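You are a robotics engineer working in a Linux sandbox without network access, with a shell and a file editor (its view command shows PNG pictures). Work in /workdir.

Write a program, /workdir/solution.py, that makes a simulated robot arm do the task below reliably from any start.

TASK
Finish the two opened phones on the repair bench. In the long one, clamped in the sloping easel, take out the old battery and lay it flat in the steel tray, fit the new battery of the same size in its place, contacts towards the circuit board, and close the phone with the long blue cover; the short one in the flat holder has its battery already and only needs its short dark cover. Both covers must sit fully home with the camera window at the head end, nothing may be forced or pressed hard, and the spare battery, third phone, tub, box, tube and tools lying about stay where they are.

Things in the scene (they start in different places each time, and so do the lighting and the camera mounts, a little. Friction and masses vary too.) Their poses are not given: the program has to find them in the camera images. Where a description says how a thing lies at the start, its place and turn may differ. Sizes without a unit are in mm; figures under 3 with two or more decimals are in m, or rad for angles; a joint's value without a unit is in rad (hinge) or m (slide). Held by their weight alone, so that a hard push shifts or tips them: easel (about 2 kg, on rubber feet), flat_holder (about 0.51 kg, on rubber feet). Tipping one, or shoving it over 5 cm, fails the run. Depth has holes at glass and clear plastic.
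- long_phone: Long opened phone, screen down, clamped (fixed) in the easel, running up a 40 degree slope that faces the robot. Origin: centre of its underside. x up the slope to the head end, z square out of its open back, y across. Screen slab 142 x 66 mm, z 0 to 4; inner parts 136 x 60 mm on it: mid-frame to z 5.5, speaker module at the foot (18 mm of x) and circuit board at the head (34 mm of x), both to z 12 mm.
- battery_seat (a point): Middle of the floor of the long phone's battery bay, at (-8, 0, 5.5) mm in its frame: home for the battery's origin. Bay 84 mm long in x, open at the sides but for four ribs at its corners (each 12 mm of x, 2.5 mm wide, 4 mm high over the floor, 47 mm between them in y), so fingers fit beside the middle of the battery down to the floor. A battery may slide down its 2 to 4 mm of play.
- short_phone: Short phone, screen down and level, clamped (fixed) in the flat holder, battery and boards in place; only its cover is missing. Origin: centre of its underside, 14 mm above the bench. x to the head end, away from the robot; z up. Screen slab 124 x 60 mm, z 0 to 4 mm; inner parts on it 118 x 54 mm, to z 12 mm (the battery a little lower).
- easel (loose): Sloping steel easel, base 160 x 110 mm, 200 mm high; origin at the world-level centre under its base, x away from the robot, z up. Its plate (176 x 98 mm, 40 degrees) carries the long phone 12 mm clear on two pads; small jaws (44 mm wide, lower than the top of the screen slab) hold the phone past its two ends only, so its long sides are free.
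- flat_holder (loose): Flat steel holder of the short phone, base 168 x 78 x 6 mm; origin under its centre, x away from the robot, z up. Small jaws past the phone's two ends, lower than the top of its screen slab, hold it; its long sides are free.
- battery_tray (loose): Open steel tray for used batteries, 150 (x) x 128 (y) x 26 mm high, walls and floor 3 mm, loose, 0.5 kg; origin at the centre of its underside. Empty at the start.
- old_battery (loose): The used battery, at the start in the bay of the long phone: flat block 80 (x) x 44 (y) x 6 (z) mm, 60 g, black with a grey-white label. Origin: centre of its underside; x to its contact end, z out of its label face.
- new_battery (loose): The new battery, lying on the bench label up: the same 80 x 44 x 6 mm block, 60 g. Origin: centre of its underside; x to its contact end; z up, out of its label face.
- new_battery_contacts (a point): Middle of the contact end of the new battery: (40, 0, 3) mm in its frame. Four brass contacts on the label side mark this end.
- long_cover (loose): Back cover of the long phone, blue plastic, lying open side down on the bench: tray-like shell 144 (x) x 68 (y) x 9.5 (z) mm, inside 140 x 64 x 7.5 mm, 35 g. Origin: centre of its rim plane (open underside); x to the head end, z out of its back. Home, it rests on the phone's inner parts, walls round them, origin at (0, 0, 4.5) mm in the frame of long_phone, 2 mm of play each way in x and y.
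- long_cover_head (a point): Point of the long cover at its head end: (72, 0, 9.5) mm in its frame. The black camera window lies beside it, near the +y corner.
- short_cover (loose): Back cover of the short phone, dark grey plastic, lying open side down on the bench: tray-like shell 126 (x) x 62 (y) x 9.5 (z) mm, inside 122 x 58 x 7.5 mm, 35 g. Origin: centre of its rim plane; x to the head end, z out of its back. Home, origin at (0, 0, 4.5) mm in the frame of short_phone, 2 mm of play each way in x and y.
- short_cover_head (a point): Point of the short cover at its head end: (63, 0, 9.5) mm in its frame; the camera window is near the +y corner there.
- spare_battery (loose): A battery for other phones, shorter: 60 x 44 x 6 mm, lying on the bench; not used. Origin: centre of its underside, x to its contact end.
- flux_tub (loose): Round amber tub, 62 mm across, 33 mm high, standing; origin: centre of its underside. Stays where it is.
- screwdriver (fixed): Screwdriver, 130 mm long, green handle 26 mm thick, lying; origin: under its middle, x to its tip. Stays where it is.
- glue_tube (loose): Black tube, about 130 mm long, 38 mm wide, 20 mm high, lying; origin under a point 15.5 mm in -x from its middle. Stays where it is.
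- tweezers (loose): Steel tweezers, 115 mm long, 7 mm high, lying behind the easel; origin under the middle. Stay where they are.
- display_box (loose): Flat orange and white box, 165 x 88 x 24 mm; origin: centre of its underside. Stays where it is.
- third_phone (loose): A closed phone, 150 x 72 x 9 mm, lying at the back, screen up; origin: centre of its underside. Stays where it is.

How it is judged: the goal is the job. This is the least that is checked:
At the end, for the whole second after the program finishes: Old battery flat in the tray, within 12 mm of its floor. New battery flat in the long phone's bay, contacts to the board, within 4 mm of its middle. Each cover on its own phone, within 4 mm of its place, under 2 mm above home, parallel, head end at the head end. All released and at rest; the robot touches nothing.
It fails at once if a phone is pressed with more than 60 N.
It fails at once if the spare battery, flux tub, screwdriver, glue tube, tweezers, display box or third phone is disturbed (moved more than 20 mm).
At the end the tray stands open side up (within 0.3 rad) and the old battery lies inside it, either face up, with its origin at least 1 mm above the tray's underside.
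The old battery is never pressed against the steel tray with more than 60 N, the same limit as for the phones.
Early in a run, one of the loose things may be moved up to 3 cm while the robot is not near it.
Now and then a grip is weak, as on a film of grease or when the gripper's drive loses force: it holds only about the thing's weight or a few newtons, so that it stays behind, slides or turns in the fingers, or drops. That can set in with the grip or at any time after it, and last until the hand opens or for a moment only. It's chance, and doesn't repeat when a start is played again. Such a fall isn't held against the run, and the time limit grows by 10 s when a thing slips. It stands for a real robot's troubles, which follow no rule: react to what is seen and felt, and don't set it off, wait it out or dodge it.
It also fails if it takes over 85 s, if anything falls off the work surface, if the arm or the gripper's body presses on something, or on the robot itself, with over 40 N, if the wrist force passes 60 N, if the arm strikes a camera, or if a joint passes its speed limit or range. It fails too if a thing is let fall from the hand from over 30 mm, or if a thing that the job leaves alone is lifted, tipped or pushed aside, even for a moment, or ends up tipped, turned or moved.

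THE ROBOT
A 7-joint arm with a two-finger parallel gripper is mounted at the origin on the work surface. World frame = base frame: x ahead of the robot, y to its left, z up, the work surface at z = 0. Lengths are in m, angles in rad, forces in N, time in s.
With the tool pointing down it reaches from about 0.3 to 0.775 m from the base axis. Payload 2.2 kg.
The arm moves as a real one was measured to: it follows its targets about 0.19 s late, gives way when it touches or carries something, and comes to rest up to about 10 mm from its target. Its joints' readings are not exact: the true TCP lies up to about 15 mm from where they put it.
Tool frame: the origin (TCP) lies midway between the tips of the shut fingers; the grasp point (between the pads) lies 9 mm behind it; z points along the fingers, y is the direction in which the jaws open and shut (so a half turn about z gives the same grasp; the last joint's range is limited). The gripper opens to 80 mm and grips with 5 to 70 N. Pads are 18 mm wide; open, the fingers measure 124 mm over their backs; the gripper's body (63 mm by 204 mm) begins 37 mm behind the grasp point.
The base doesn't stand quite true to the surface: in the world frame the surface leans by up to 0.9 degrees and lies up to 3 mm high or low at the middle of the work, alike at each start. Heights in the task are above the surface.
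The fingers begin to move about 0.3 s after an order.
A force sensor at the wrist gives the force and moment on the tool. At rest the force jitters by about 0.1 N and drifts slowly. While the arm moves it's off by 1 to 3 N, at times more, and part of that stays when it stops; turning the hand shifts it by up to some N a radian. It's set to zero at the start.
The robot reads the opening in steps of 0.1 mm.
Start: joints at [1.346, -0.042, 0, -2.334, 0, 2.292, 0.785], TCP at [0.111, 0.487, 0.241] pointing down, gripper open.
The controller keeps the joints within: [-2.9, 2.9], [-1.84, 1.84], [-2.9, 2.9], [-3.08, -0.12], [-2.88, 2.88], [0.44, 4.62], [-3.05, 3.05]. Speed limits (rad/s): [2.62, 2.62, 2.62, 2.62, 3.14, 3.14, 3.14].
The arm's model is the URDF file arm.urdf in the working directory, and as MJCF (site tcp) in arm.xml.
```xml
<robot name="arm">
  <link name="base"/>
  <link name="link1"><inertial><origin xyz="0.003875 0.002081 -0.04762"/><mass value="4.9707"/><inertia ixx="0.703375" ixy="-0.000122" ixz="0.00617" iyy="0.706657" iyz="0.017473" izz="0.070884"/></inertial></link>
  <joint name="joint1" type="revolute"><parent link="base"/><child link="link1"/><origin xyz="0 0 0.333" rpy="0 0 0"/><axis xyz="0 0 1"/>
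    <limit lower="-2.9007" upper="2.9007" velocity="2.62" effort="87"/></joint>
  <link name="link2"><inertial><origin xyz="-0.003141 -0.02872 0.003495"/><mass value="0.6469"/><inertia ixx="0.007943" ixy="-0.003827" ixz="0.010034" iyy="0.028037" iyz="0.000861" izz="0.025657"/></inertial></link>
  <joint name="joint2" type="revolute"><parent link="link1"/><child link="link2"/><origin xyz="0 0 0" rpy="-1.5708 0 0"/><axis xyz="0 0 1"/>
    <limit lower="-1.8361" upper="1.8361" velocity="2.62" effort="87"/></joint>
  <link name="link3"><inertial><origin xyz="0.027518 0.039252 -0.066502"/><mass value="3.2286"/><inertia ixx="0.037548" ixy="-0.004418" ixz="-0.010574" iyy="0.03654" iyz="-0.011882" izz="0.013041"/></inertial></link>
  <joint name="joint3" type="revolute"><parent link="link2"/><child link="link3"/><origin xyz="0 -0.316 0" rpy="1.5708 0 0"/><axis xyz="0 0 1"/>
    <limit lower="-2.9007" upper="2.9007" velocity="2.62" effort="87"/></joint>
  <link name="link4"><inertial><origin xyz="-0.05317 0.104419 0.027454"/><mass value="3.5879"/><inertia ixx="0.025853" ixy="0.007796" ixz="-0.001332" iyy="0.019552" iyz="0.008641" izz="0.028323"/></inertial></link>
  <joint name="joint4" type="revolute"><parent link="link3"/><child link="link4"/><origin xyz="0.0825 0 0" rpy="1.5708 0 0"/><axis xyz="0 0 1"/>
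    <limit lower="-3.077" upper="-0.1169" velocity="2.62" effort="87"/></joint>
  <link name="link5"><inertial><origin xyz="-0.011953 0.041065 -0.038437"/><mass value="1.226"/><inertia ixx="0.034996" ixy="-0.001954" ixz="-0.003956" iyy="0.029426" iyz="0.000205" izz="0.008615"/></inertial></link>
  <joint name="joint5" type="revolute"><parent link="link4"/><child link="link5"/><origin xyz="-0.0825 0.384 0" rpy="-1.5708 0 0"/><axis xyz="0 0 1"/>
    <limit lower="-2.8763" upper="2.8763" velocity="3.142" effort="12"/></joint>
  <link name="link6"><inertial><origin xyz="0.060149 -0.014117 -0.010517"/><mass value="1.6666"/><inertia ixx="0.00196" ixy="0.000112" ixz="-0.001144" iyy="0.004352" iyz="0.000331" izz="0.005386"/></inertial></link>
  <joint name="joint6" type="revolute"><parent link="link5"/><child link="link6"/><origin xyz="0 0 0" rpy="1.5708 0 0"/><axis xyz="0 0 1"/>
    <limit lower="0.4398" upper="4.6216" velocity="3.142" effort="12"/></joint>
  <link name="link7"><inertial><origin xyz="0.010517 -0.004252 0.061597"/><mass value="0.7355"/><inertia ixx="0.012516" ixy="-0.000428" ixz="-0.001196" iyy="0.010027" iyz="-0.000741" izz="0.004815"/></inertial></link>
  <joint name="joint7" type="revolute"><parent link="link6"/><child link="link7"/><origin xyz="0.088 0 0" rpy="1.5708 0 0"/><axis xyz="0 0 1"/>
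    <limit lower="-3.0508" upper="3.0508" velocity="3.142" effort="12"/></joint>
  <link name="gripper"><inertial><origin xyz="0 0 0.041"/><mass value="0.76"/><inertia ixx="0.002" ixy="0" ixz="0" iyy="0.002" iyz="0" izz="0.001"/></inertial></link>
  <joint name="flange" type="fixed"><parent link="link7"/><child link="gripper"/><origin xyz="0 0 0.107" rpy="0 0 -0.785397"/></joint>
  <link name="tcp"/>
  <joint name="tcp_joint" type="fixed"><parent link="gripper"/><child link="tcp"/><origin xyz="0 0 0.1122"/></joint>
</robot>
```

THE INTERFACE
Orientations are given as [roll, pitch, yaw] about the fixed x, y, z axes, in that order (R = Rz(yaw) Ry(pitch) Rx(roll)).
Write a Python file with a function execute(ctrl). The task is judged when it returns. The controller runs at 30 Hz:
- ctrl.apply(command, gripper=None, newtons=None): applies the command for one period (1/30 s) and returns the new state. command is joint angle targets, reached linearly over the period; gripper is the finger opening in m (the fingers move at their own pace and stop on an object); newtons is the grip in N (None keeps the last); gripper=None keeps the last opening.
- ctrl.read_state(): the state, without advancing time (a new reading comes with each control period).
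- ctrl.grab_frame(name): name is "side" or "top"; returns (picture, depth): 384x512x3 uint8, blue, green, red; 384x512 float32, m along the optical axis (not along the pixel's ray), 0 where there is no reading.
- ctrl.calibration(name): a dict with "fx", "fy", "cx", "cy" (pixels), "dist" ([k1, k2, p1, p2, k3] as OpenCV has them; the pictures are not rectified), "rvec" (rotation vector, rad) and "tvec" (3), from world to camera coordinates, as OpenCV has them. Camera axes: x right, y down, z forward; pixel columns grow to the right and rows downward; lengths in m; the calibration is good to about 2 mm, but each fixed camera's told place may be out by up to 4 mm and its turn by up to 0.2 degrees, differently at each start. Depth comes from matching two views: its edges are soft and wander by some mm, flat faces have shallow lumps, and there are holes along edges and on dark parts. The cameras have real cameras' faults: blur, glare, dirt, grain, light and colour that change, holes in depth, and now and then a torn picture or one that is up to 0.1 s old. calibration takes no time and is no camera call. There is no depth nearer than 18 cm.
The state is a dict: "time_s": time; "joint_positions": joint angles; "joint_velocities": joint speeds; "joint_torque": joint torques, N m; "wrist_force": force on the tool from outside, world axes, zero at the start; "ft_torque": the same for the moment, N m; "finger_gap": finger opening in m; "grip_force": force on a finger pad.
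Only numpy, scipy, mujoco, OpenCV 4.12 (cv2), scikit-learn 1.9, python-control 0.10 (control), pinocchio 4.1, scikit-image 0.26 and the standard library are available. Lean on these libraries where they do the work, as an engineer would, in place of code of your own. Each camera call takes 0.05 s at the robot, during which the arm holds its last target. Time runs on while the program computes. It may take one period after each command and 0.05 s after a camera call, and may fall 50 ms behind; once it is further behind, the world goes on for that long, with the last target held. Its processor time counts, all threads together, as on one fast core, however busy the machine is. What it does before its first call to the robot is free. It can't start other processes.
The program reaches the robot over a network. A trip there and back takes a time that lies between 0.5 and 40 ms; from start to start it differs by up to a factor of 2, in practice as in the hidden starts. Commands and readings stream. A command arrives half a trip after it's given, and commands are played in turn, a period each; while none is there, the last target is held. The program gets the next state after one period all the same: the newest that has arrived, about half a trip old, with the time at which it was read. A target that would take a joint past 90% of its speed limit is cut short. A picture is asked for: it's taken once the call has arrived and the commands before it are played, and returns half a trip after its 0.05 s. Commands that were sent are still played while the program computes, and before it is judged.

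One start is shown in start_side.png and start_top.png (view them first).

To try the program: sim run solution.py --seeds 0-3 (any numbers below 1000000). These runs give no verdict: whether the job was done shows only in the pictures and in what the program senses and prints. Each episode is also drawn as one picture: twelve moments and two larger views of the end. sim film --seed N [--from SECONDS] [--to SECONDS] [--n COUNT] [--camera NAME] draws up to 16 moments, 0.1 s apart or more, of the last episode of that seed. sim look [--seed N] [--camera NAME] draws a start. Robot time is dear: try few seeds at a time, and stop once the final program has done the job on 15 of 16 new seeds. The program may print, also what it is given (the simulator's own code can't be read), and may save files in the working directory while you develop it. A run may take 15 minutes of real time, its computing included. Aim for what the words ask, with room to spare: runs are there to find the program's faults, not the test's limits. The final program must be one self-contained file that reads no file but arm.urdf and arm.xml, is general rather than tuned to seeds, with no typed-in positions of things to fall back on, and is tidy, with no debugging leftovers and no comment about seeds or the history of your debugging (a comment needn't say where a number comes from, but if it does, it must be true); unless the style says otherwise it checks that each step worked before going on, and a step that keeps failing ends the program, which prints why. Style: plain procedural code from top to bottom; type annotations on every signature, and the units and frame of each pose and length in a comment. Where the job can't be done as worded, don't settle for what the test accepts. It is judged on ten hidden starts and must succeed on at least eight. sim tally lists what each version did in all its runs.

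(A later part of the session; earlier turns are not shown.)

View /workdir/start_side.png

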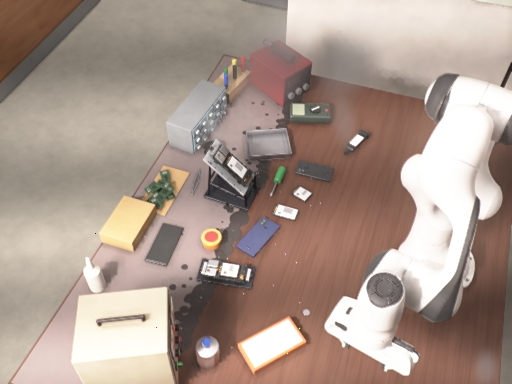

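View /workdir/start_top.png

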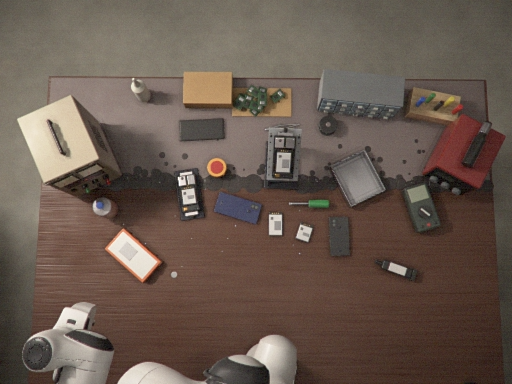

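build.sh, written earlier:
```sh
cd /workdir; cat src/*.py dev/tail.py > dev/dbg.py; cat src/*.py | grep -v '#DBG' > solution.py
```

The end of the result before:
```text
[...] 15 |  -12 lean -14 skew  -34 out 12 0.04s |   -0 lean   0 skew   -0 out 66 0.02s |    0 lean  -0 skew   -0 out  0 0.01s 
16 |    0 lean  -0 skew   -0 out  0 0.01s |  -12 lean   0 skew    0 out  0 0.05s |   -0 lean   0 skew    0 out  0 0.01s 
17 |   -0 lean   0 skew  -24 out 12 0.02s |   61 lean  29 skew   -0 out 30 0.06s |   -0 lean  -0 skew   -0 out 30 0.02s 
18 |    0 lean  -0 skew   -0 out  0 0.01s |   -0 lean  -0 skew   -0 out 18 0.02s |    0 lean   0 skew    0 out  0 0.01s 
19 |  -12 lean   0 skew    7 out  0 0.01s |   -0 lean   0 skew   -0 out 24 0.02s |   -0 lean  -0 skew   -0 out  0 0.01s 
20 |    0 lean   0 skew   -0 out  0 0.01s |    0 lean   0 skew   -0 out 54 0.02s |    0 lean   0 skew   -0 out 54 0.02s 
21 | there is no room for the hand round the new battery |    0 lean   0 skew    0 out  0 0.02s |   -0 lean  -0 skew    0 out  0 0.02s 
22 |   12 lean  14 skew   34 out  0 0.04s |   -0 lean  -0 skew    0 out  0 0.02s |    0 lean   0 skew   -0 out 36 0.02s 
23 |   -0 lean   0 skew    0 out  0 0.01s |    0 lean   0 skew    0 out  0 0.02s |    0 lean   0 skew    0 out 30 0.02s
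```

```bash
cd /workdir; python - <<'E'
s=open('src/g_hand.py').read()
s=s.replace("    del scene.things[part.name]\n","    del scene.things[part.name]\n    if on_bench:\n        scene.heights[covered_by(shape, pose, 6)] = 0\n")
open('src/g_hand.py','w').write(s)
E
cd dev; cat > t11.py <<'E'
from t9 import *
R=recs(); pics=[]
for k,pi in ((0,1),(5,1),(5,2),(5,3),(6,1),(6,3),(10,1),(14,1),(15,1),(17,1),(17,2),(21,1),(22,1),(19,1),(3,1)):
    arm,sc=start(R[k]); p=S.PARTS[pi]; T=sc.things[p.name][1]; H=S.obstacles(sc,p.name)
    try: h,o=S.plan_grip(arm,sc,p,T)
    except S.Failure: h,o=T,.06
    x,y=np.mgrid[.15:-.15:-.0008,.15:-.15:-.0008]; P=np.dstack([x+T[0,3],y+T[1,3],x*0+.008])
    I=S.sample(sc.views[0].image,S.project(sc.views[0].camera,P)[0]); c=np.rint((P[...,:2]-S.MAP_ORIGIN)/S.CELL).astype(int); hh=H[c[...,0],c[...,1]]
    I[...,2]+=60*(hh>0); I[...,0]+=100*(hh>.045); I=I.clip(0,255).astype(np.uint8)
    for q in S.transform(h,S.hand_points(o)): cv2.circle(I,(int((.15-q[1]+T[1,3])/.0008),int((.15-q[0]+T[0,3])/.0008)),1,(0,255,0),-1)
    cv2.putText(I,str(k),(5,25),0,.8,(0,255,255),2); pics.append(I)
cv2.imwrite('/tmp/a.png',np.vstack([np.hstack(pics[i:i+5]) for i in range(0,15,5)]))
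E
python t11.py
```

View /tmp/a.png

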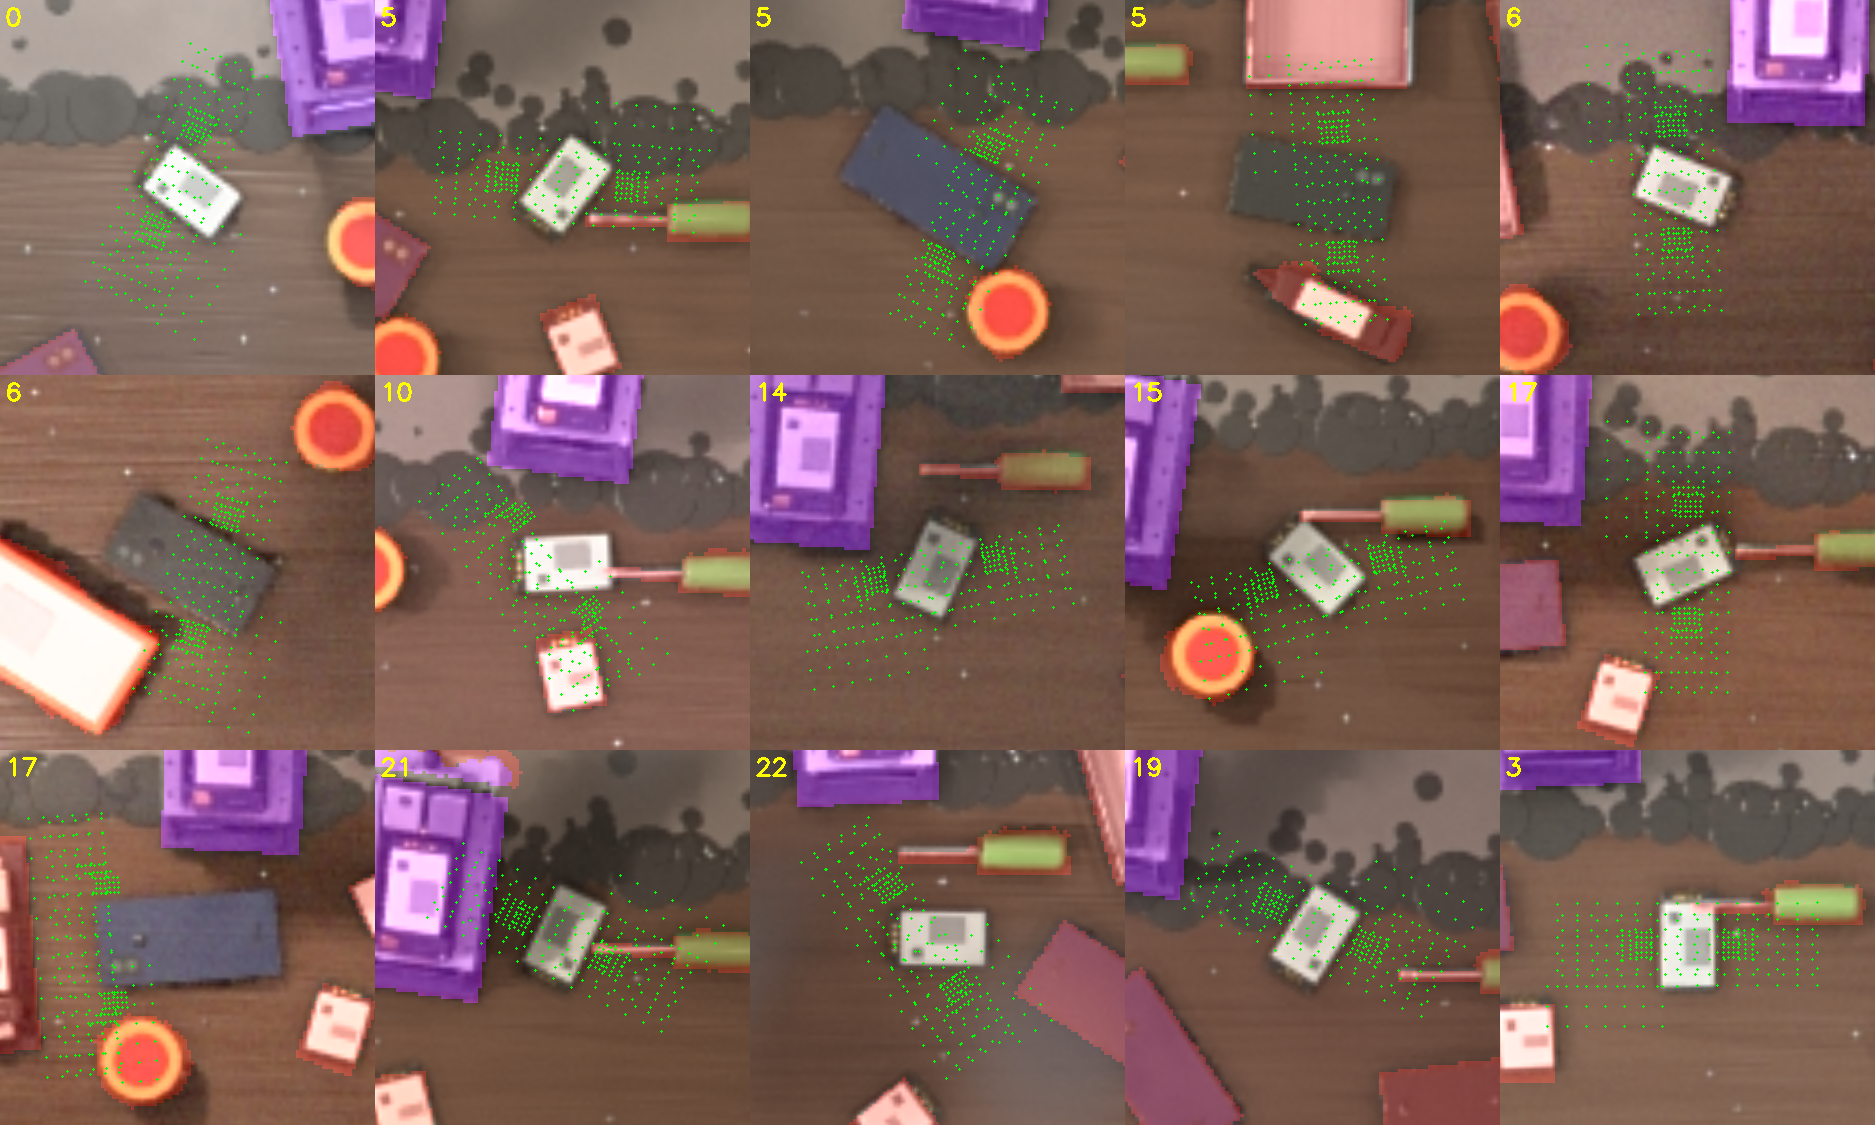

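```bash
cd /workdir; python - <<'E'
s=open('src/e_scene.py').read()
s=s.replace("""            known = np.where(footprint(pose, (-76, 88), (-55, 55)), np.minimum(slope, 0.203), known)
""","""            known = np.where(footprint(pose, (-76, 88), (-55, 55)), 0.02, known)
            known = np.where(footprint(pose, (-61, 88), (-49, 49)), np.minimum(slope, 0.203), known)
""").replace("14 if shape is EASEL else 4","22 if shape is EASEL else 5")
open('src/e_scene.py','w').write(s)
E
sh dev/build.sh; sim run dev/dbg.py --seeds 13
```

```text
seed 13: stopped at 105.01 s: out of time (105.01 s, 1.93 s of it while the program computed)
  peaks (forces smoothed over 0.04 s; joint_speed as a share of its limit): {'wrist_N': 9.71, 'joint_speed': 0.66}
  printed:
      touch old battery 0.0026505219290945342 [-0. -0.  0.  0.  0.  0.] 5.475
      grip 0.043428999999999995 39.99686121940613 [0.4 0.6 0.1] [-0.001  -0.0002  0.001  -0.0004 -0.0005 -0.    ] 6.075
      inspect 0.98 [-3.8  0.5 -0.4 -0.1 21.2  1.5] 7.275
         then 0.98 [-3.3  0.6 -0.  -0.   0.   0.5]
      lay 0.0017505383054851995 11.7833
    15.2 s: the old battery is in its place
      touch new battery -0.0009217541892547309 [-0.012  0.     0.    -0.    -0.     0.593] 17.7583
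      grip 0.060828 27.69185817851394 [-0.1 -0.3  0.4] [ 0.      0.0002 -0.     -0.      0.0009  0.0019] 18.425
    the new battery had room only for an awkward grip
    19.1583
      lay -0.0006056892268534851 21.325
      on phone new battery 0.28 [ 2.7  0.1 -0.3  0.9  4.2  7.5]
      on phone new battery 0.37 [-31.2 -11.7   0.5   1.  -31.   -8.9]
      touch new battery -0.00028361593305873593 [ 0. -0.  0.  0. -0.  0.] 26.7667
      grip 0.043428999999999995 39.81602814048529 [-0.  -0.4  0.5] [-0.0003  0.      0.0002 -0.0002  0.0005 -0.0018] 27.4
      inspect 0.98 [-1.   0.   0.  -0.6 -9.3 -2.9] 30.3333
         then 0.98 [-1.2 -0.1  0.  -0.  -0.  -1. ]
      wall 0 [-0.   3.5  1.7] [-2.   3.1  1.6] [2.  0.1 0.3] 32.7333
      wall 1 [-0.  -1.3  1.7] [-0.2 -2.8  1.5] [-0.1  2.3  0.3] 34.1667
      level False [-0.2 -1.4  3.7 -0.5 -1.5 -0.6] [-0.5  0.1  4.1]
      down True [-0.2 -1.4  3.2 -0.6 -1.3 -0.4] [-1.3  0.2  6.2] 35.9333
    the new battery did not go home
      inspect 1.0 [-0.2 -0.1 -0.  -0.5 -2.7 -5.2] 37.1333
         then 1.0 [-0.3 -0.1 -0.  -0.  -0.  -1.6]
      wall 0 [-0.1  3.5  0.7] [-2.1  3.3  0.9] [2.1 0.1 0.5] 39.5
      wall 1 [-0.1 -1.4  0.7] [-0.2 -2.9  0.3] [ 0.1  2.  -0.4] 40.9
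      level False [-0.1 -1.3  2.2 -0.5  0.9 -0.1] [-0.1  0.1 -1.1]
      down True [ 0.3 -1.1  0.6  0.5 -0.4  1.5] [-1.5  0.   6.3] 42.9333
      on phone new battery 1.0 [ -1.9   0.4   0.3  -4.3 -21.6   3.6]
    45.7 s: the new battery is in its place
      touch long cover -0.00018618069036715413 [0. 0. 0. 0. 0. 0.] 49.7667
      grip 0.067541 39.999830424785614 [-0.1  0.3  0.3] [ 0.0002  0.0001  0.0002 -0.0002 -0.001   0.0014] 50.3667
      inspect 0.69 [ 5.1 -0.8  0.1  0.1  2.7 -4.1] 54.2
         then 0.69 [ 5.1 -0.9  0.   0.  -0.  -1.9]
      wall 0 [-2.4  3.5  4.3] [-4.4  3.5  4.5] [ 2.   0.1 -0.5] 56.7667
      wall 1 [-2.4 -1.5  4.3] [-2.5 -3.5  4.2] [-0.2  2.4 -0.6] 58.2333
      level False [-2.4 -1.1  2.5  0.9  1.1  0.1] [-0.1  0.4  0.7]
      down True [-2.6 -1.2  1.1  1.2 -0.3  0.6] [-0.3  0.1  6.8] 60.0333
      on phone long cover 0.83 [-0.7 -0.6 -0.2 -3.3 14.5  0. ]
    62.8 s: the long cover is in its place
      touch short cover 0.00017854652610031017 [0. 0. 0. 0. 0. 0.] 65.8583
      grip 0.061649999999999996 39.9999812990427 [ 0.3 -0.2  0.2] [-0.     -0.0002  0.0005  0.0001  0.0002 -0.002 ] 66.4917
      inspect 0.6 [  1.9  -0.4   0.4   0.1 -17.    7.3] 69.8917
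         then 0.61 [ 1.  -0.3  0.   0.  -0.   2.2]
      wall 0 [-0.7  3.5  4.3] [-2.7  3.5  4.8] [ 2.2  0.2 -0.1] 74.7167
      wall 1 [-0.7 -2.5  4.3] [-0.2 -4.5  3.7] [0.2 2.1 0.1] 76.2833
      level False [-0.5 -2.7  2.5 -1.  -0.1 -0.3] [-0.2 -0.   0.3]
      down True [-1.1 -2.7 -0.8 -0.8 -0.  -0.5] [-2.4  0.2  8.2] 78.15
      on phone short cover 0.61 [ -1.8  -2.1   1.1   0.  -42.7  -9.5]
    the short cover is not seen in its place
    the flat holder is not seen well; keeping its last pose
      on phone short cover 0.61 [ -1.8  -2.1   1.1   0.  -42.7  -9.5]
      touch short cover None [-0. -0.  0. -0.  0. -0.] 84.8167
      grip 0.061513 39.999989569187164 [-0.  -0.1  0.5] [-0.0004  0.0001 -0.0002  0.0001  0.0014 -0.0003] 85.45
      inspect 0.57 [ 2.8 -0.4  0.2  0.3 32.4 10.6] 88.85
         then 0.53 [ 3.8  0.  -0.  -0.   0.   5. ]
      no wall 0
    the short cover did not go home
      inspect 0.61 [ 5.  -0.6 -0.   0.5  5.8  5.7] 97.2083
         then 0.62 [ 5.3 -0.5 -0.   0.   0.   3. ]
      wall 0 [0.1 3.5 3.3] [-1.9  3.8  3.6] [ 2.1 -0.2 -0.6] 101.5917
      wall 1 [ 0.1 -0.1  3.3] [ 0.5 -2.1  2.9] [ 0.8  2.  -0.5] 102.925
      level False [ 0.8 -0.2  3.1 -0.5 -1.2  0.2] [ 0.7 -0.4  0.3]
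seed 13 drawn, picture: /workdir/pics/film_35_13.png
1 run
```

View /workdir/pics/film_35_13.png

```bash
cd /workdir; ls data/run*; sim film --seed 13 --from 74 --to 84 --n 8 --camera side
```

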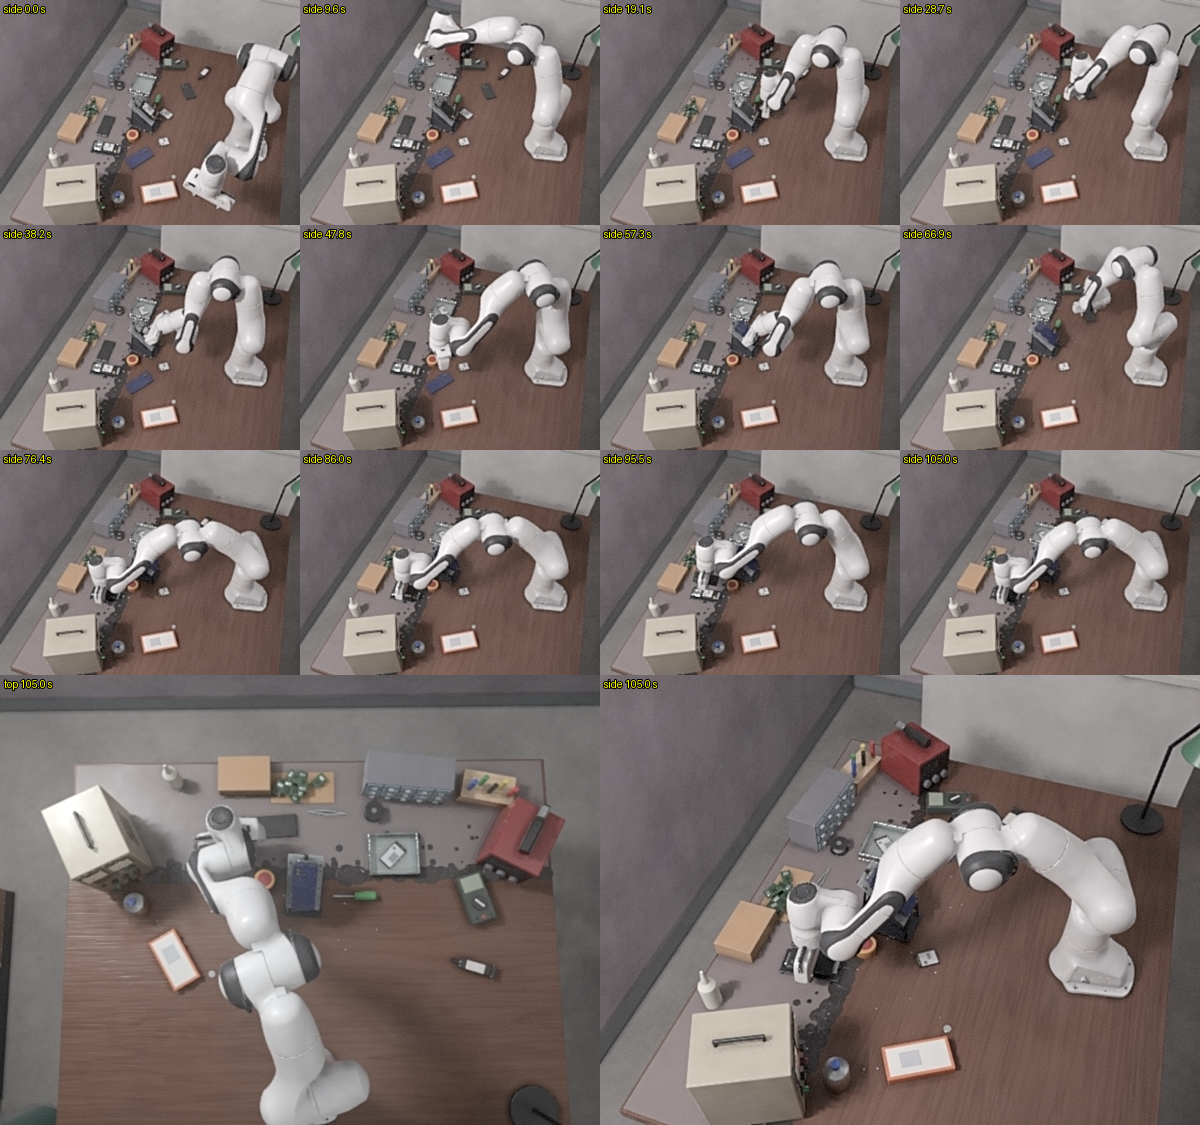

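```text
picture: /workdir/pics/part_0_13.png
ls: cannot access 'data/run*': No such file or directory
```

```bash
cd /workdir/dev; cat > t12.py <<'E'
from t9 import *
R=recs(); print([(k,'%.5f'%abs(d['cal']['top']['tvec'][0]*10)) for k,d in enumerate(R)])
arm,sc=start(R[14]); T=sc.things['old battery'][1]; q=S.solve_joints(arm,T); h=S.follow(arm,q,T[:3,2]*.045); print(q,h)
arm.setpoints=[h]*7; arm.part=S.OLD_BATTERY; del sc.things['old battery']
home=S.home_of(sc,S.OLD_BATTERY); print(home[:3,3],S.yaw_of(home))
for a in np.arange(8)*np.pi/4: print(S.solve_joints(arm,home@S.turn(z=a)))
for z in (.17,.22,.28): f=S.follow(arm,h,np.array([0,0,z-.17])); print(f,S.kinematics(arm,f)[0][:3,3])
E
python t12.py
```

```text
[(0, '0.45343'), (1, '0.24496'), (2, '0.13527'), (3, '0.37184'), (4, '0.31339'), (5, '0.33822'), (6, '0.12622'), (7, '0.31791'), (8, '0.02360'), (9, '0.40941'), (10, '0.05671'), (11, '0.46999'), (12, '0.20875'), (13, '0.12912'), (14, '0.37999'), (15, '0.39644'), (16, '0.33565'), (17, '0.50981'), (18, '0.42169'), (19, '0.20663'), (20, '0.10931'), (21, '0.18155'), (22, '0.47737'), (23, '0.26518')]
[ 0.187  0.305 -0.067 -2.681  0.22   3.717  0.755] [ 0.237  0.136 -0.079 -2.791  0.304  3.664  0.697]
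[ 0.644 -0.257  0.003] 1.5882138677297724
[-0.388  0.88  -0.007 -1.573 -0.011  2.485 -1.203]
[-0.388  0.88  -0.007 -1.573 -0.011  2.485 -1.988]
[-0.388  0.88  -0.007 -1.573 -0.011  2.485 -2.774]
[-0.388  0.88  -0.007 -1.573 -0.011  2.485  2.724]
[-0.388  0.88  -0.007 -1.573 -0.011  2.485  1.939]
[-0.388  0.88  -0.007 -1.573 -0.011  2.485  1.153]
[-0.388  0.88  -0.007 -1.573 -0.011  2.485  0.368]
[-0.388  0.88  -0.007 -1.573 -0.011  2.485 -0.418]
[ 0.237  0.136 -0.079 -2.791  0.304  3.664  0.697] [0.492 0.024 0.167]
[ 0.304 -0.04  -0.074 -2.778  0.618  3.511  0.423] [0.492 0.024 0.217]
[ 0.06  -0.112  0.28  -2.507  1.832  3.392 -0.723] [0.49  0.035 0.261]
```

```bash
cd /workdir/dev; cat >> t12.py <<'E'
o=S.path_headroom
def ph(arm,path,t,w):
    r=o(arm,path,t,w); print(len(path),r,np.array([S.kinematics(arm,q)[0][:3,3] for q in path[::8]]).T); return r
S.path_headroom=ph; S.servo=lambda *a:None
S.hand_pose=lambda a:np.eye(4); S.lower=lambda *a:1/0; S.check_grip=lambda a:0
S.take_to_tray(arm,sc)
E
python t12.py 2>&1 | tail -32
```

```text
[-0.388  0.88  -0.007 -1.573 -0.011  2.485 -0.418]
[ 0.237  0.136 -0.079 -2.791  0.304  3.664  0.697] [0.492 0.024 0.167]
[ 0.304 -0.04  -0.074 -2.778  0.618  3.511  0.423] [0.492 0.024 0.217]
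[ 0.06  -0.112  0.28  -2.507  1.832  3.392 -0.723] [0.49  0.035 0.261]
43 -0.13096158352557785 [[ 0.492  0.512  0.584  0.636  0.65   0.644]
 [ 0.024  0.017 -0.03  -0.111 -0.212 -0.257]
 [ 0.167  0.158  0.122  0.086  0.057  0.048]]
44 -0.11531898990498099 [[ 0.492  0.513  0.586  0.638  0.649  0.644]
 [ 0.024  0.017 -0.032 -0.117 -0.221 -0.257]
 [ 0.167  0.159  0.127  0.1    0.078  0.049]]
46 -0.10062854551203981 [[ 0.492  0.513  0.587  0.639  0.65   0.644]
 [ 0.024  0.017 -0.031 -0.116 -0.221 -0.257]
 [ 0.167  0.16   0.136  0.121  0.111  0.056]]
50 -0.08171371376510381 [[ 0.492  0.507  0.58   0.637  0.652  0.646  0.644]
 [ 0.024  0.02  -0.021 -0.102 -0.209 -0.258 -0.257]
 [ 0.167  0.165  0.151  0.149  0.157  0.09   0.048]]
59 -0.021048691119773644 [[ 0.492  0.494  0.523  0.604  0.653  0.655  0.649  0.644]
 [ 0.024  0.022  0.022 -0.01  -0.095 -0.214 -0.259 -0.257]
 [ 0.167  0.181  0.214  0.214  0.213  0.209  0.109  0.049]]
88 0.020090650989047908 [[ 0.492  0.498  0.507  0.502  0.497  0.576  0.667  0.7    0.678  0.654  0.647]
 [ 0.024  0.015 -0.01  -0.012  0.016  0.042  0.024 -0.045 -0.172 -0.259 -0.259]
 [ 0.167  0.176  0.208  0.233  0.254  0.291  0.323  0.319  0.289  0.201  0.07 ]]
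Traceback (most recent call last):
  File "/workdir/dev/t12.py", line 13, in <module>
    S.take_to_tray(arm,sc)
    ~~~~~~~~~~~~~~^^^^^^^^
  File "solution.py", line 1180, in take_to_tray
  File "solution.py", line 1139, in lay_down
  File "/workdir/dev/t12.py", line 12, in <lambda>
    S.hand_pose=lambda a:np.eye(4); S.lower=lambda *a:1/0; S.check_grip=lambda a:0
                                                      ~^~
ZeroDivisionError: division by zero
```

```bash
cd /workdir; python - <<'E'
def sub(f,a,b,n=1):
    s=open(f).read(); assert a in s,(f,a); open(f,'w').write(s.replace(a,b))
def cut(f,a,b,new):
    s=open(f).read(); i=s.index(a); j=s.index(b,i) if b else len(s); open(f,'w').write(s[:i]+new+s[j:])
f='src/d_arm.py'
cut(f,'def joint_step','def solve_joints','''def joint_step(arm: Arm, goal: Array, joints: Array, straighten: float = 0.0) -> tuple[Array, float]:
    """One Newton step (rad) towards a hand pose, and how far (m and rad) the pose still is.

    straighten (0 to 1) also swings the elbow, to keep joints 3 and 5 near zero and joint 7 in its range.
    """
    pose, jacobian = kinematics(arm, joints)
    miss = np.r_[goal[:3, 3] - pose[:3, 3], cv2.Rodrigues(goal[:3, :3] @ pose[:3, :3].T)[0][:, 0]]
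    left, gains, right = np.linalg.svd(jacobian)
    change = right[:6].T @ (left.T @ miss * gains / (gains ** 2 + 1e-6))
    if straighten:
        swing, off = right[6], joints + change
        off[6] -= np.clip(off[6], JOINT_LOW[6] + 0.05, JOINT_HIGH[6] - 0.05)
        wish = swing * [0, 0, 1, 0, 0.5, 0, 100 * (off[6] != 0)]
        change -= straighten * swing * np.clip(wish @ off / (wish @ swing), -0.6, 0.6)
    return change, float(np.linalg.norm(miss))


''')
cut(f,'    joints = np.array([bearing, 0.3','def learn(','''    roll = (1.25 * np.pi + bearing - heading) % (2 * np.pi) - np.pi
    joints = np.array([bearing, 0.3, 0, -2.3, 0, 2.6 + lean, roll])
    for count in range(30):
        change, miss = joint_step(arm, goal, joints, 0.5 if count < 12 else 0.0)
        if miss < 1e-5 and count > 12:
            return joints if ((joints > JOINT_LOW) & (joints < JOINT_HIGH)).all() else None
        joints = joints + change / max(1, np.abs(change).max() / 0.4)
    return None


def follow(arm: Arm, joints: Array, move: Array, firmness: float) -> Array:
    """Joint readings (rad), close to the given ones, that shift the hand by move (m, bench axes).

    firmness (up to 1) is how much it counts that the hand keeps its turn.
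    """
    start = kinematics(arm, joints)[0]
    weights = np.repeat([1.0, firmness], 3)
    for share in np.r_[np.linspace(0, 1, 2 + int(np.linalg.norm(move) / 0.02))[1:], 1]:
        pose, jacobian = kinematics(arm, joints)
        miss = np.r_[(start - pose)[:3, 3] + share * move, cv2.Rodrigues(start[:3, :3] @ pose[:3, :3].T)[0][:, 0]]
        jacobian *= weights[:, None]
        change = jacobian.T @ np.linalg.solve(jacobian @ jacobian.T + 0.0009 * np.eye(6), weights * miss)
        joints = np.clip(joints + change, JOINT_LOW, JOINT_HIGH)
    return joints


''')
sub(f,"[1.3, 1.2, 1.3, 1.3, 1.7, 1.7, 2.1]","[1.5, 1.3, 1.5, 1.4, 1.9, 1.9, 2.2]")
sub(f,"    for share in np.r_[shares, np.ones(LAG - 1)]:","    for share in shares:")
sub(f,'''def tare(arm: Arm) -> None:
    """Take the last wrist forces as no contact."""
    arm.force_zero = np.mean(arm.forces, 0)''','''def settle(arm: Arm) -> None:
    """Let the arm catch up, touching nothing, and take the wrist force as no contact."""
    wait(arm, (LAG + 1) * PERIOD)
    arm.force_zero = np.mean(arm.forces, 0)''')
sub(f,"+ arm.forces[:4]","+ arm.forces[:2]"); sub(f,"since it was tared","since the arm last settled")
f='src/f_plan.py'
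cut(f,"    ends = (arm.setpoints[0], goal)","    for joints in best[1]",'''    ends = (arm.setpoints[0], goal)
    places = [kinematics(arm, joints)[0][:3, 3] for joints in ends]
    swing = np.eye(7)[0] * (np.arctan2(places[1][1], places[1][0]) - np.arctan2(places[0][1], places[0][0]))
    paths = []
    for level in (0.0, 0.08, 0.12, 0.17, 0.22, 0.28):
        first, last = (follow(arm, joints, np.array([0, 0, max(level - place[2], 0)]), 0.1 if place[2] > 0.1 else 1.0)
                       for joints, place in zip(ends, places))
        paths += [timed_path(arm, [first, *between, last, goal], 0.7) for between in ([], [first + swing], [last - swing])]
    best = (-np.inf, None)
    for path in sorted(paths, key=len):
        best = max(best, (path_headroom(arm, path, tight, wide), path), key=lambda option: option[0])
        if best[0] > 0:
            break
    print('  travel',len(best[1]),round(best[0],3),arm.state['time_s'])#DBG
    if best[0] < -0.015:
        raise Failure("there is no clear way for the hand")
''')
sub(f,"    wait(arm, LAG * PERIOD)\n    tare(arm)\n","    settle(arm)\n"); sub(f,"by the lowest way","by the quickest way")
sub('src/d_arm.py',"distance / speed) / PERIOD) + 1\n","distance / speed) / PERIOD + 0.999)\n")
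cut(f,"def fits_as_held","def way_out",'''def clear_grip(part: Part, pose: Array, heights: Array) -> Array | None:
    """Hand pose round a part at pose, as near to its middle as the height map allows, or None."""
    points = hand_points(part.opening)
    for along in sorted(np.linspace(-1, 1, 9) * part.off_centre, key=abs):
        if headroom(heights, transform(pose @ shift(along), points)) > 0.003:
            return pose @ shift(along)
    return None


def plan_grip(scene: Scene, part: Part, pose: Array) -> Array | None:
    """Hand pose for a part lying on the bench at pose, or None if its neighbours leave no room."""
    heights = obstacles(scene, part.name)
    grips = (clear_grip(part, pose, grown(heights, margin)) for margin in (0.009, 0.006, 0.003))
    return next((hand for hand in grips if hand is not None), None)


def plan_slide(arm: Arm, scene: Scene, part: Part, pose: Array) -> tuple[Array, Array]:
    """Hand pose on top of a hemmed-in part, and the shortest shift (m, bench axes) that frees it for gripping."""
    heights = obstacles(scene, part.name)
    roomy, close = grown(heights, 0.012), grown(heights, 0.006)
    beside = np.where(covered_by(part.shape, pose, 3), NO_OBSTACLE, close)
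    underside, fingers = transform(pose, part_points(part)), hand_points(SLIDE_OPENING)
    bearing = np.arctan2(pose[1, 3], pose[0, 3])
    hands = [shift(*pose[:2, 3], part.shape.size[2] * MM) @ turn(z=bearing + angle)
             for angle in sorted(np.linspace(-np.pi / 2, np.pi / 2, 13), key=abs)]
    for distance in np.arange(0.015, 0.2, 0.01):
        for angle in np.arange(0, 2 * np.pi, np.pi / 12):
            move = distance * np.array([np.cos(angle), np.sin(angle), 0])
            way = np.linspace(0, 1, 8)[:, None, None] * move
            if headroom(beside, underside + way) < 0 or clear_grip(part, shift(*move) @ pose, roomy) is None:
                continue
            for hand in hands:
                clear = headroom(close, transform(hand, fingers) + way) > 0.003
                if clear and all(solve_joints(arm, end) is not None for end in (hand, shift(*move) @ hand)):
                    return hand, move
    raise Failure(f"there is no room to grip the {part.name} or to slide it out")


''')
sub(f,"# The underside of","SLIDE_OPENING = 0.012   # of the fingers while their tips slide a part along the bench (m)\n# The underside of")
f='src/g_hand.py'
sub(f,"OVERSHOOT = 0.0035 ","OVERSHOOT = 0.003  ")
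sub(f,"0.1, 2 * BUMP, -up","0.13, 2 * BUMP, -up")
cut(f,"    if not glide(arm, shift(*short","    return float((hand",'''    if not glide(arm, shift(*short * up) @ goal, 0.1, 2 * TOUCH, up):
        if not glide(arm, shift(*-past * up) @ goal, speed, TOUCH, up):
            return None
''')
sub(f,"follow(arm, joints, HOVER * up)","follow(arm, joints, HOVER * up, 1.0)")
cut(f,"def pick(","    if up[2] < 0.9",'''def slide_free(arm: Arm, scene: Scene, part: Part) -> None:
    """Rest the fingertips on a hemmed-in part and slide it to where it can be gripped."""
    shape, pose = scene.things[part.name]
    hand, move = plan_slide(arm, scene, part, pose)
    up = pose[:3, 2]
    arm.opening = SLIDE_OPENING
    hover_over(arm, scene, hand, up)
    height = lower(arm, hand, up, 0.005, 0.005, 0.015)
    print('  slide',move,height,arm.state['time_s'])#DBG
    if height is not None and height < 0.004:
        pressed = shift(z=height - 0.0025) @ hand
        glide(arm, pressed, 0.02, np.inf)
        glide(arm, shift(*move) @ pressed, 0.08, 2 * BUMP)
        wait(arm, LAG * PERIOD)
        print('  slid',contact_force(arm),arm.state['time_s'])#DBG
        scene.things[part.name] = (shape, shift(*(hand_pose(arm) - hand)[:2, 3]) @ pose)
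        scene.heights[covered_by(shape, pose, 6)] = 0
    draw_back(arm, up)
    raise Setback(f"the {part.name} had to be slid clear of its neighbours")


def pick(arm: Arm, scene: Scene, part: Part) -> None:
    """Grip a part where it lies and lift it clear."""
    shape, pose = scene.things[part.name]
    up = pose[:3, 2]
    on_bench = pose[2, 3] < 0.002
    on_floor = on_bench or shape is BATTERY
    hand = plan_grip(scene, part, pose) if on_bench else pose
    if hand is None:
        return slide_free(arm, scene, part)
    arm.opening = part.opening
    hover_over(arm, scene, hand, up)
''')
sub(f,"        glide(arm, shift(*0.02 * up) @ hand, 0.09, BUMP)\n","")
sub(f,"lower(arm, hand, up, 0.006, 0.008 if on_floor else 0.0, 0.015)","lower(arm, hand, up, 0.005, 0.009 if on_floor else 0.0, 0.018)")
cut(f,"\n    # The jaws centre","    del scene.things[part.name]",'''    arm.part, arm.held = part, shift(z=-0.0008) @ inverse(hand) @ pose
''')
sub(f,"print('  grip',gap,","print('  grip',arm.state['finger_gap'],")
sub(f,"    if not fits_as_held(part, arm.held):\n","    twist = np.abs(twist_between(np.eye(4), arm.held))\n    if twist[0] > part.off_centre + 0.005 or twist[4] > 0.12:\n")
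sub(f,"lower(arm, hand, up, 0.008, 0.008, 0.02)","lower(arm, hand, up, 0.006, 0.01, 0.02)")
cut(f,"    if lower(arm, seating_pose","    return touched and",'''    touched = lower(arm, seating_pose(arm, home, corner, 1), up, 0.004, 0.0, 0.02) is not None
    if touched or contact_force(arm) @ up > WALL_TOUCH:
        corner[2] = corner_now(arm, home)[2] + 0.001
        print('  early contact',corner_now(arm,home).round(4))#DBG
        glide(arm, seating_pose(arm, home, corner, 1), 0.02, np.inf)
    settle(arm)
    for axis in (0, 1):
        corner[axis] = -part.play[axis] - 0.008
        if not glide(arm, seating_pose(arm, home, corner, 1), 0.013, WALL_TOUCH, home[:3, axis]):
            print('  no wall',axis)#DBG
            return False
        corner[axis] = corner_now(arm, home)[axis] + part.play[axis] + GIVE
        print('  wall',axis,(corner*1e3).round(1),(corner_now(arm,home)*1e3).round(1),(contact_force(arm)@home[:3,:3]).round(1),arm.state['time_s'])#DBG
        glide(arm, seating_pose(arm, home, corner, 1), 0.025, np.inf)
    corner[2] = 0.0025
    touched = glide(arm, seating_pose(arm, home, corner, 0), 0.02, 2 * TOUCH, up)
    print('  level',touched,(twist_between(home,hand_pose(arm)@arm.held)*1e3).round(1),(contact_force(arm)@home[:3,:3]).round(1))#DBG
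    corner[2] = -0.006
    touched = touched or glide(arm, seating_pose(arm, home, corner, 0), 0.012, 2 * TOUCH, up)
    print('  down',touched,(twist_between(home,hand_pose(arm)@arm.held)*1e3).round(1),(contact_force(arm)@home[:3,:3]).round(1),arm.state['time_s'])#DBG
''')
sub(f,"OVERSHOOT = ","GIVE = 0.0006        # how far the hand has gone on by the time a wall is felt (m)\nOVERSHOOT = ")
f='src/z_main.py'
sub(f,'''            elif fits_as_held(part, arm.held):
                take_to_phone(arm, scene)
            else:
                raise Setback(f"the {part.name} had room only for an awkward grip")
''','''            else:
                take_to_phone(arm, scene)
''')
sub(f,"[0.0045, 0.004, 0.003, 0.06, 0.035, 0.05]","[0.0045, 0.004, 0.003, 0.08, 0.08, 0.05]")
f='src/b_shapes.py'
sub(f,"0.056, 0.035)","0.056, 0.02)")
E
cat > dev/tail.py <<'E'


_execute=execute; _fit=fit_edges; _fits=[]; _now=[0]
def fit_edges(views,edges,guess,spread):
    r=_fit(views,edges,guess,spread); import sys
    _fits.append((_now[0],sys._getframe(1).f_code.co_name,list(views),edges,guess,spread,r)); return r
def execute(ctrl):
    import pickle
    class R:
        def __init__(s): s.log=[]
        def calibration(s,n): return ctrl.calibration(n)
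        def read_state(s): r=ctrl.read_state(); s.log.append(('r',r)); return r
        def apply(s,*a):
            r=ctrl.apply(*a); s.log.append(('a',r,a)); _now[0]=r['time_s']
            if r['time_s']>84.5+EXTRA: raise KeyError('late')
            return r
        def grab_frame(s,n): r=ctrl.grab_frame(n); s.log.append(('g',r,n)); return r
    r=R()
    try: _execute(r)
    finally:
        k=abs(ctrl.calibration('top')['tvec'][0]*10); print('log %08.5f'%k)
        pickle.dump((r.log,{n:ctrl.calibration(n) for n in('top','side')},[(t,n,[(vars(v.camera)|{'rays':0},v.image,v.depth,v.nearest) for v in vs],*x) for t,n,vs,*x in _fits]),open('/workdir/data/run_%08.5f.pkl'%k,'wb'))
EXTRA=0
E
cat > dev/t10.py <<'E'
from t9 import *
for k,d in enumerate(recs()):
    arm,sc=start(d); print(k,end=' ')
    for p in S.PARTS[1:]:
        t0=time.process_time(); sh,T=sc.things[p.name]
        try:
            h=S.plan_grip(sc,p,T)
            if h is None: h,m=S.plan_slide(arm,sc,p,T); print('| SLIDE',(m[:2]*1e3).round(),f'{time.process_time()-t0:.2f}s',end=' '); sc.things.pop(p.name); continue
            tw=S.twist_between(T,h); q=S.solve_joints(arm,h); arm.setpoints=[q]; arm.part=p; arm.held=S.inverse(h)@T; sv=sc.things.pop(p.name); sc.heights[S.covered_by(sh,T,6)]=0; arm.state=dict(arm.state,finger_gap=p.shape.size[1]/1e3)
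            w=S.way_out(arm,sc); S.free_place(sc,p,T)
            print(f'| {tw[0]*1e3:4.0f} q3 {q[2]:4.1f} q7 {q[6]:5.2f} out {np.linalg.norm(w)*1e3:2.0f} {time.process_time()-t0:.2f}s',end=' ')
        except S.Failure as e: print('|',e,end=' ')
    print()
for r in (.33,.4,.5,.58): print([None if q is None else q[[0,2,4,6]].round(2).tolist() for q in (S.solve_joints(arm,S.shift(r)@S.turn(z=a)) for a in np.linspace(-2.6,-2.1,7))])
E
cd dev; export OMP_NUM_THREADS=1 OPENBLAS_NUM_THREADS=1; python t10.py
```

```text
0 |   14 q3 -0.0 q7  0.21 out  0 0.01s |    0 q3 -0.0 q7  2.59 out  0 0.01s |    0 q3 -0.0 q7 -2.08 out  0 0.01s 
1 |   -0 q3 -0.0 q7  2.09 out  0 0.01s |    0 q3  0.0 q7  2.07 out  0 0.01s |   -0 q3 -0.0 q7  0.30 out  0 0.01s 
2 |    0 q3 -0.0 q7  0.57 out  0 0.01s |    0 q3  0.0 q7  1.58 out  0 0.01s |   -0 q3 -0.0 q7  2.11 out  0 0.01s 
3 |   -3 q3 -0.0 q7  0.62 out 24 0.01s |   -0 q3 -0.0 q7 -0.63 out  0 0.01s |   14 q3 -0.0 q7 -0.40 out  0 0.01s 
4 |    0 q3 -0.0 q7 -2.46 out  0 0.01s |    0 q3  0.0 q7 -1.62 out  0 0.01s |   -0 q3 -0.0 q7  2.48 out  0 0.01s 
5 | SLIDE [25.  0.] 0.02s |    7 q3  0.1 q7 -2.93 out  0 0.01s |  -28 q3  0.0 q7  1.91 out  0 0.01s 
6 | SLIDE [ 9. 34.] 0.03s |   -0 q3 -0.0 q7 -2.04 out  0 0.01s |  -28 q3 -0.0 q7  0.58 out  0 0.01s 
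7 |   -0 q3 -0.0 q7 -1.52 out  0 0.01s |    0 q3  0.0 q7 -1.74 out  0 0.01s |   -0 q3 -0.0 q7  2.53 out  0 0.01s 
8 |    0 q3 -0.0 q7 -1.04 out  0 0.01s |    0 q3  0.0 q7 -0.02 out  0 0.01s |    0 q3 -0.1 q7  2.93 out  0 0.01s 
9 |   -0 q3 -0.0 q7  0.28 out  0 0.01s |   -0 q3 -0.0 q7  1.75 out  0 0.01s |    0 q3  0.0 q7  1.49 out  0 0.01s 
10 | SLIDE [-27.  48.] 0.03s |    0 q3  0.0 q7  1.68 out  0 0.01s |    0 q3 -0.0 q7  1.16 out  0 0.01s 
11 |   -0 q3 -0.0 q7 -0.06 out  0 0.01s |    0 q3 -0.0 q7  2.12 out  0 0.01s |    0 q3 -0.1 q7  2.93 out  0 0.01s 
12 |    0 q3 -0.0 q7  0.96 out  0 0.01s |    0 q3  0.0 q7 -2.93 out  0 0.01s |    0 q3  0.0 q7 -0.65 out  0 0.01s 
13 |    0 q3 -0.0 q7  0.79 out  0 0.01s |   -0 q3  0.0 q7  0.53 out  0 0.01s |    0 q3 -0.0 q7  1.47 out  0 0.01s 
14 | SLIDE [-43.  12.] 0.04s |    0 q3 -0.0 q7 -2.85 out  0 0.01s |    0 q3  0.0 q7  1.04 out  0 0.01s 
15 | SLIDE [-13.   8.] 0.01s |   -0 q3 -0.0 q7  2.00 out  0 0.01s |    0 q3  0.0 q7 -0.41 out  0 0.01s 
16 |    0 q3 -0.0 q7 -0.62 out  0 0.01s |   -7 q3 -0.0 q7  2.27 out  0 0.01s |   -0 q3 -0.0 q7  2.33 out  0 0.01s 
17 | SLIDE [-43. -12.] 0.04s | SLIDE [18. 30.] 0.03s |   -0 q3 -0.0 q7 -0.52 out  0 0.01s 
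18 |    0 q3 -0.0 q7  0.12 out  0 0.01s |   -0 q3  0.0 q7 -0.88 out  0 0.01s |    0 q3 -0.0 q7 -0.04 out  0 0.01s 
19 |    0 q3 -0.0 q7 -1.82 out  0 0.01s |   -0 q3 -0.0 q7  0.45 out  0 0.01s |   -0 q3  0.0 q7  1.94 out  0 0.01s 
20 |    0 q3 -0.0 q7  0.24 out  0 0.01s |    0 q3  0.0 q7  0.07 out  0 0.01s |    0 q3 -0.0 q7  0.02 out  0 0.01s 
21 | SLIDE [108. -63.] 0.06s |    0 q3  0.0 q7  0.65 out  0 0.01s |   -0 q3 -0.0 q7 -1.05 out  0 0.01s 
22 |    0 q3  0.0 q7 -1.04 out  0 0.01s |   -0 q3  0.0 q7  2.34 out  0 0.01s |    0 q3 -0.0 q7  0.81 out  0 0.01s 
23 |   -0 q3 -0.0 q7  1.19 out  0 0.01s |    0 q3 -0.0 q7 -1.58 out  0 0.01s |    0 q3  0.0 q7  1.59 out  0 0.01s 
[[-0.03, 0.02, -0.01, -2.93], [-0.04, -0.01, -0.11, -2.93], [-0.04, -0.03, -0.22, -2.93], [-0.03, 0.07, 0.22, 2.93], [-0.03, 0.05, 0.11, 2.93], [-0.03, 0.02, 0.01, 2.93], [-0.03, 0.02, -0.01, 2.86]]
[[-0.02, 0.01, -0.0, -2.93], [-0.06, 0.03, -0.11, -2.93], [-0.11, 0.05, -0.22, -2.93], [0.07, -0.03, 0.23, 2.93], [0.03, -0.01, 0.12, 2.93], [-0.02, 0.01, 0.01, 2.93], [-0.02, 0.01, 0.0, 2.85]]
[[-0.01, -0.0, -0.0, -2.93], [-0.08, 0.05, -0.11, -2.93], [-0.16, 0.11, -0.22, -2.93], [0.15, -0.13, 0.23, 2.93], [0.07, -0.07, 0.12, 2.93], [-0.0, -0.01, 0.01, 2.93], [-0.01, -0.0, -0.0, 2.86]]
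[[-0.01, -0.01, -0.01, -2.92], [-0.09, 0.06, -0.11, -2.93], [-0.18, 0.14, -0.23, -2.93], [0.19, -0.18, 0.25, 2.93], [0.1, -0.1, 0.13, 2.93], [0.01, -0.02, 0.01, 2.93], [-0.01, -0.01, -0.01, 2.86]]
```

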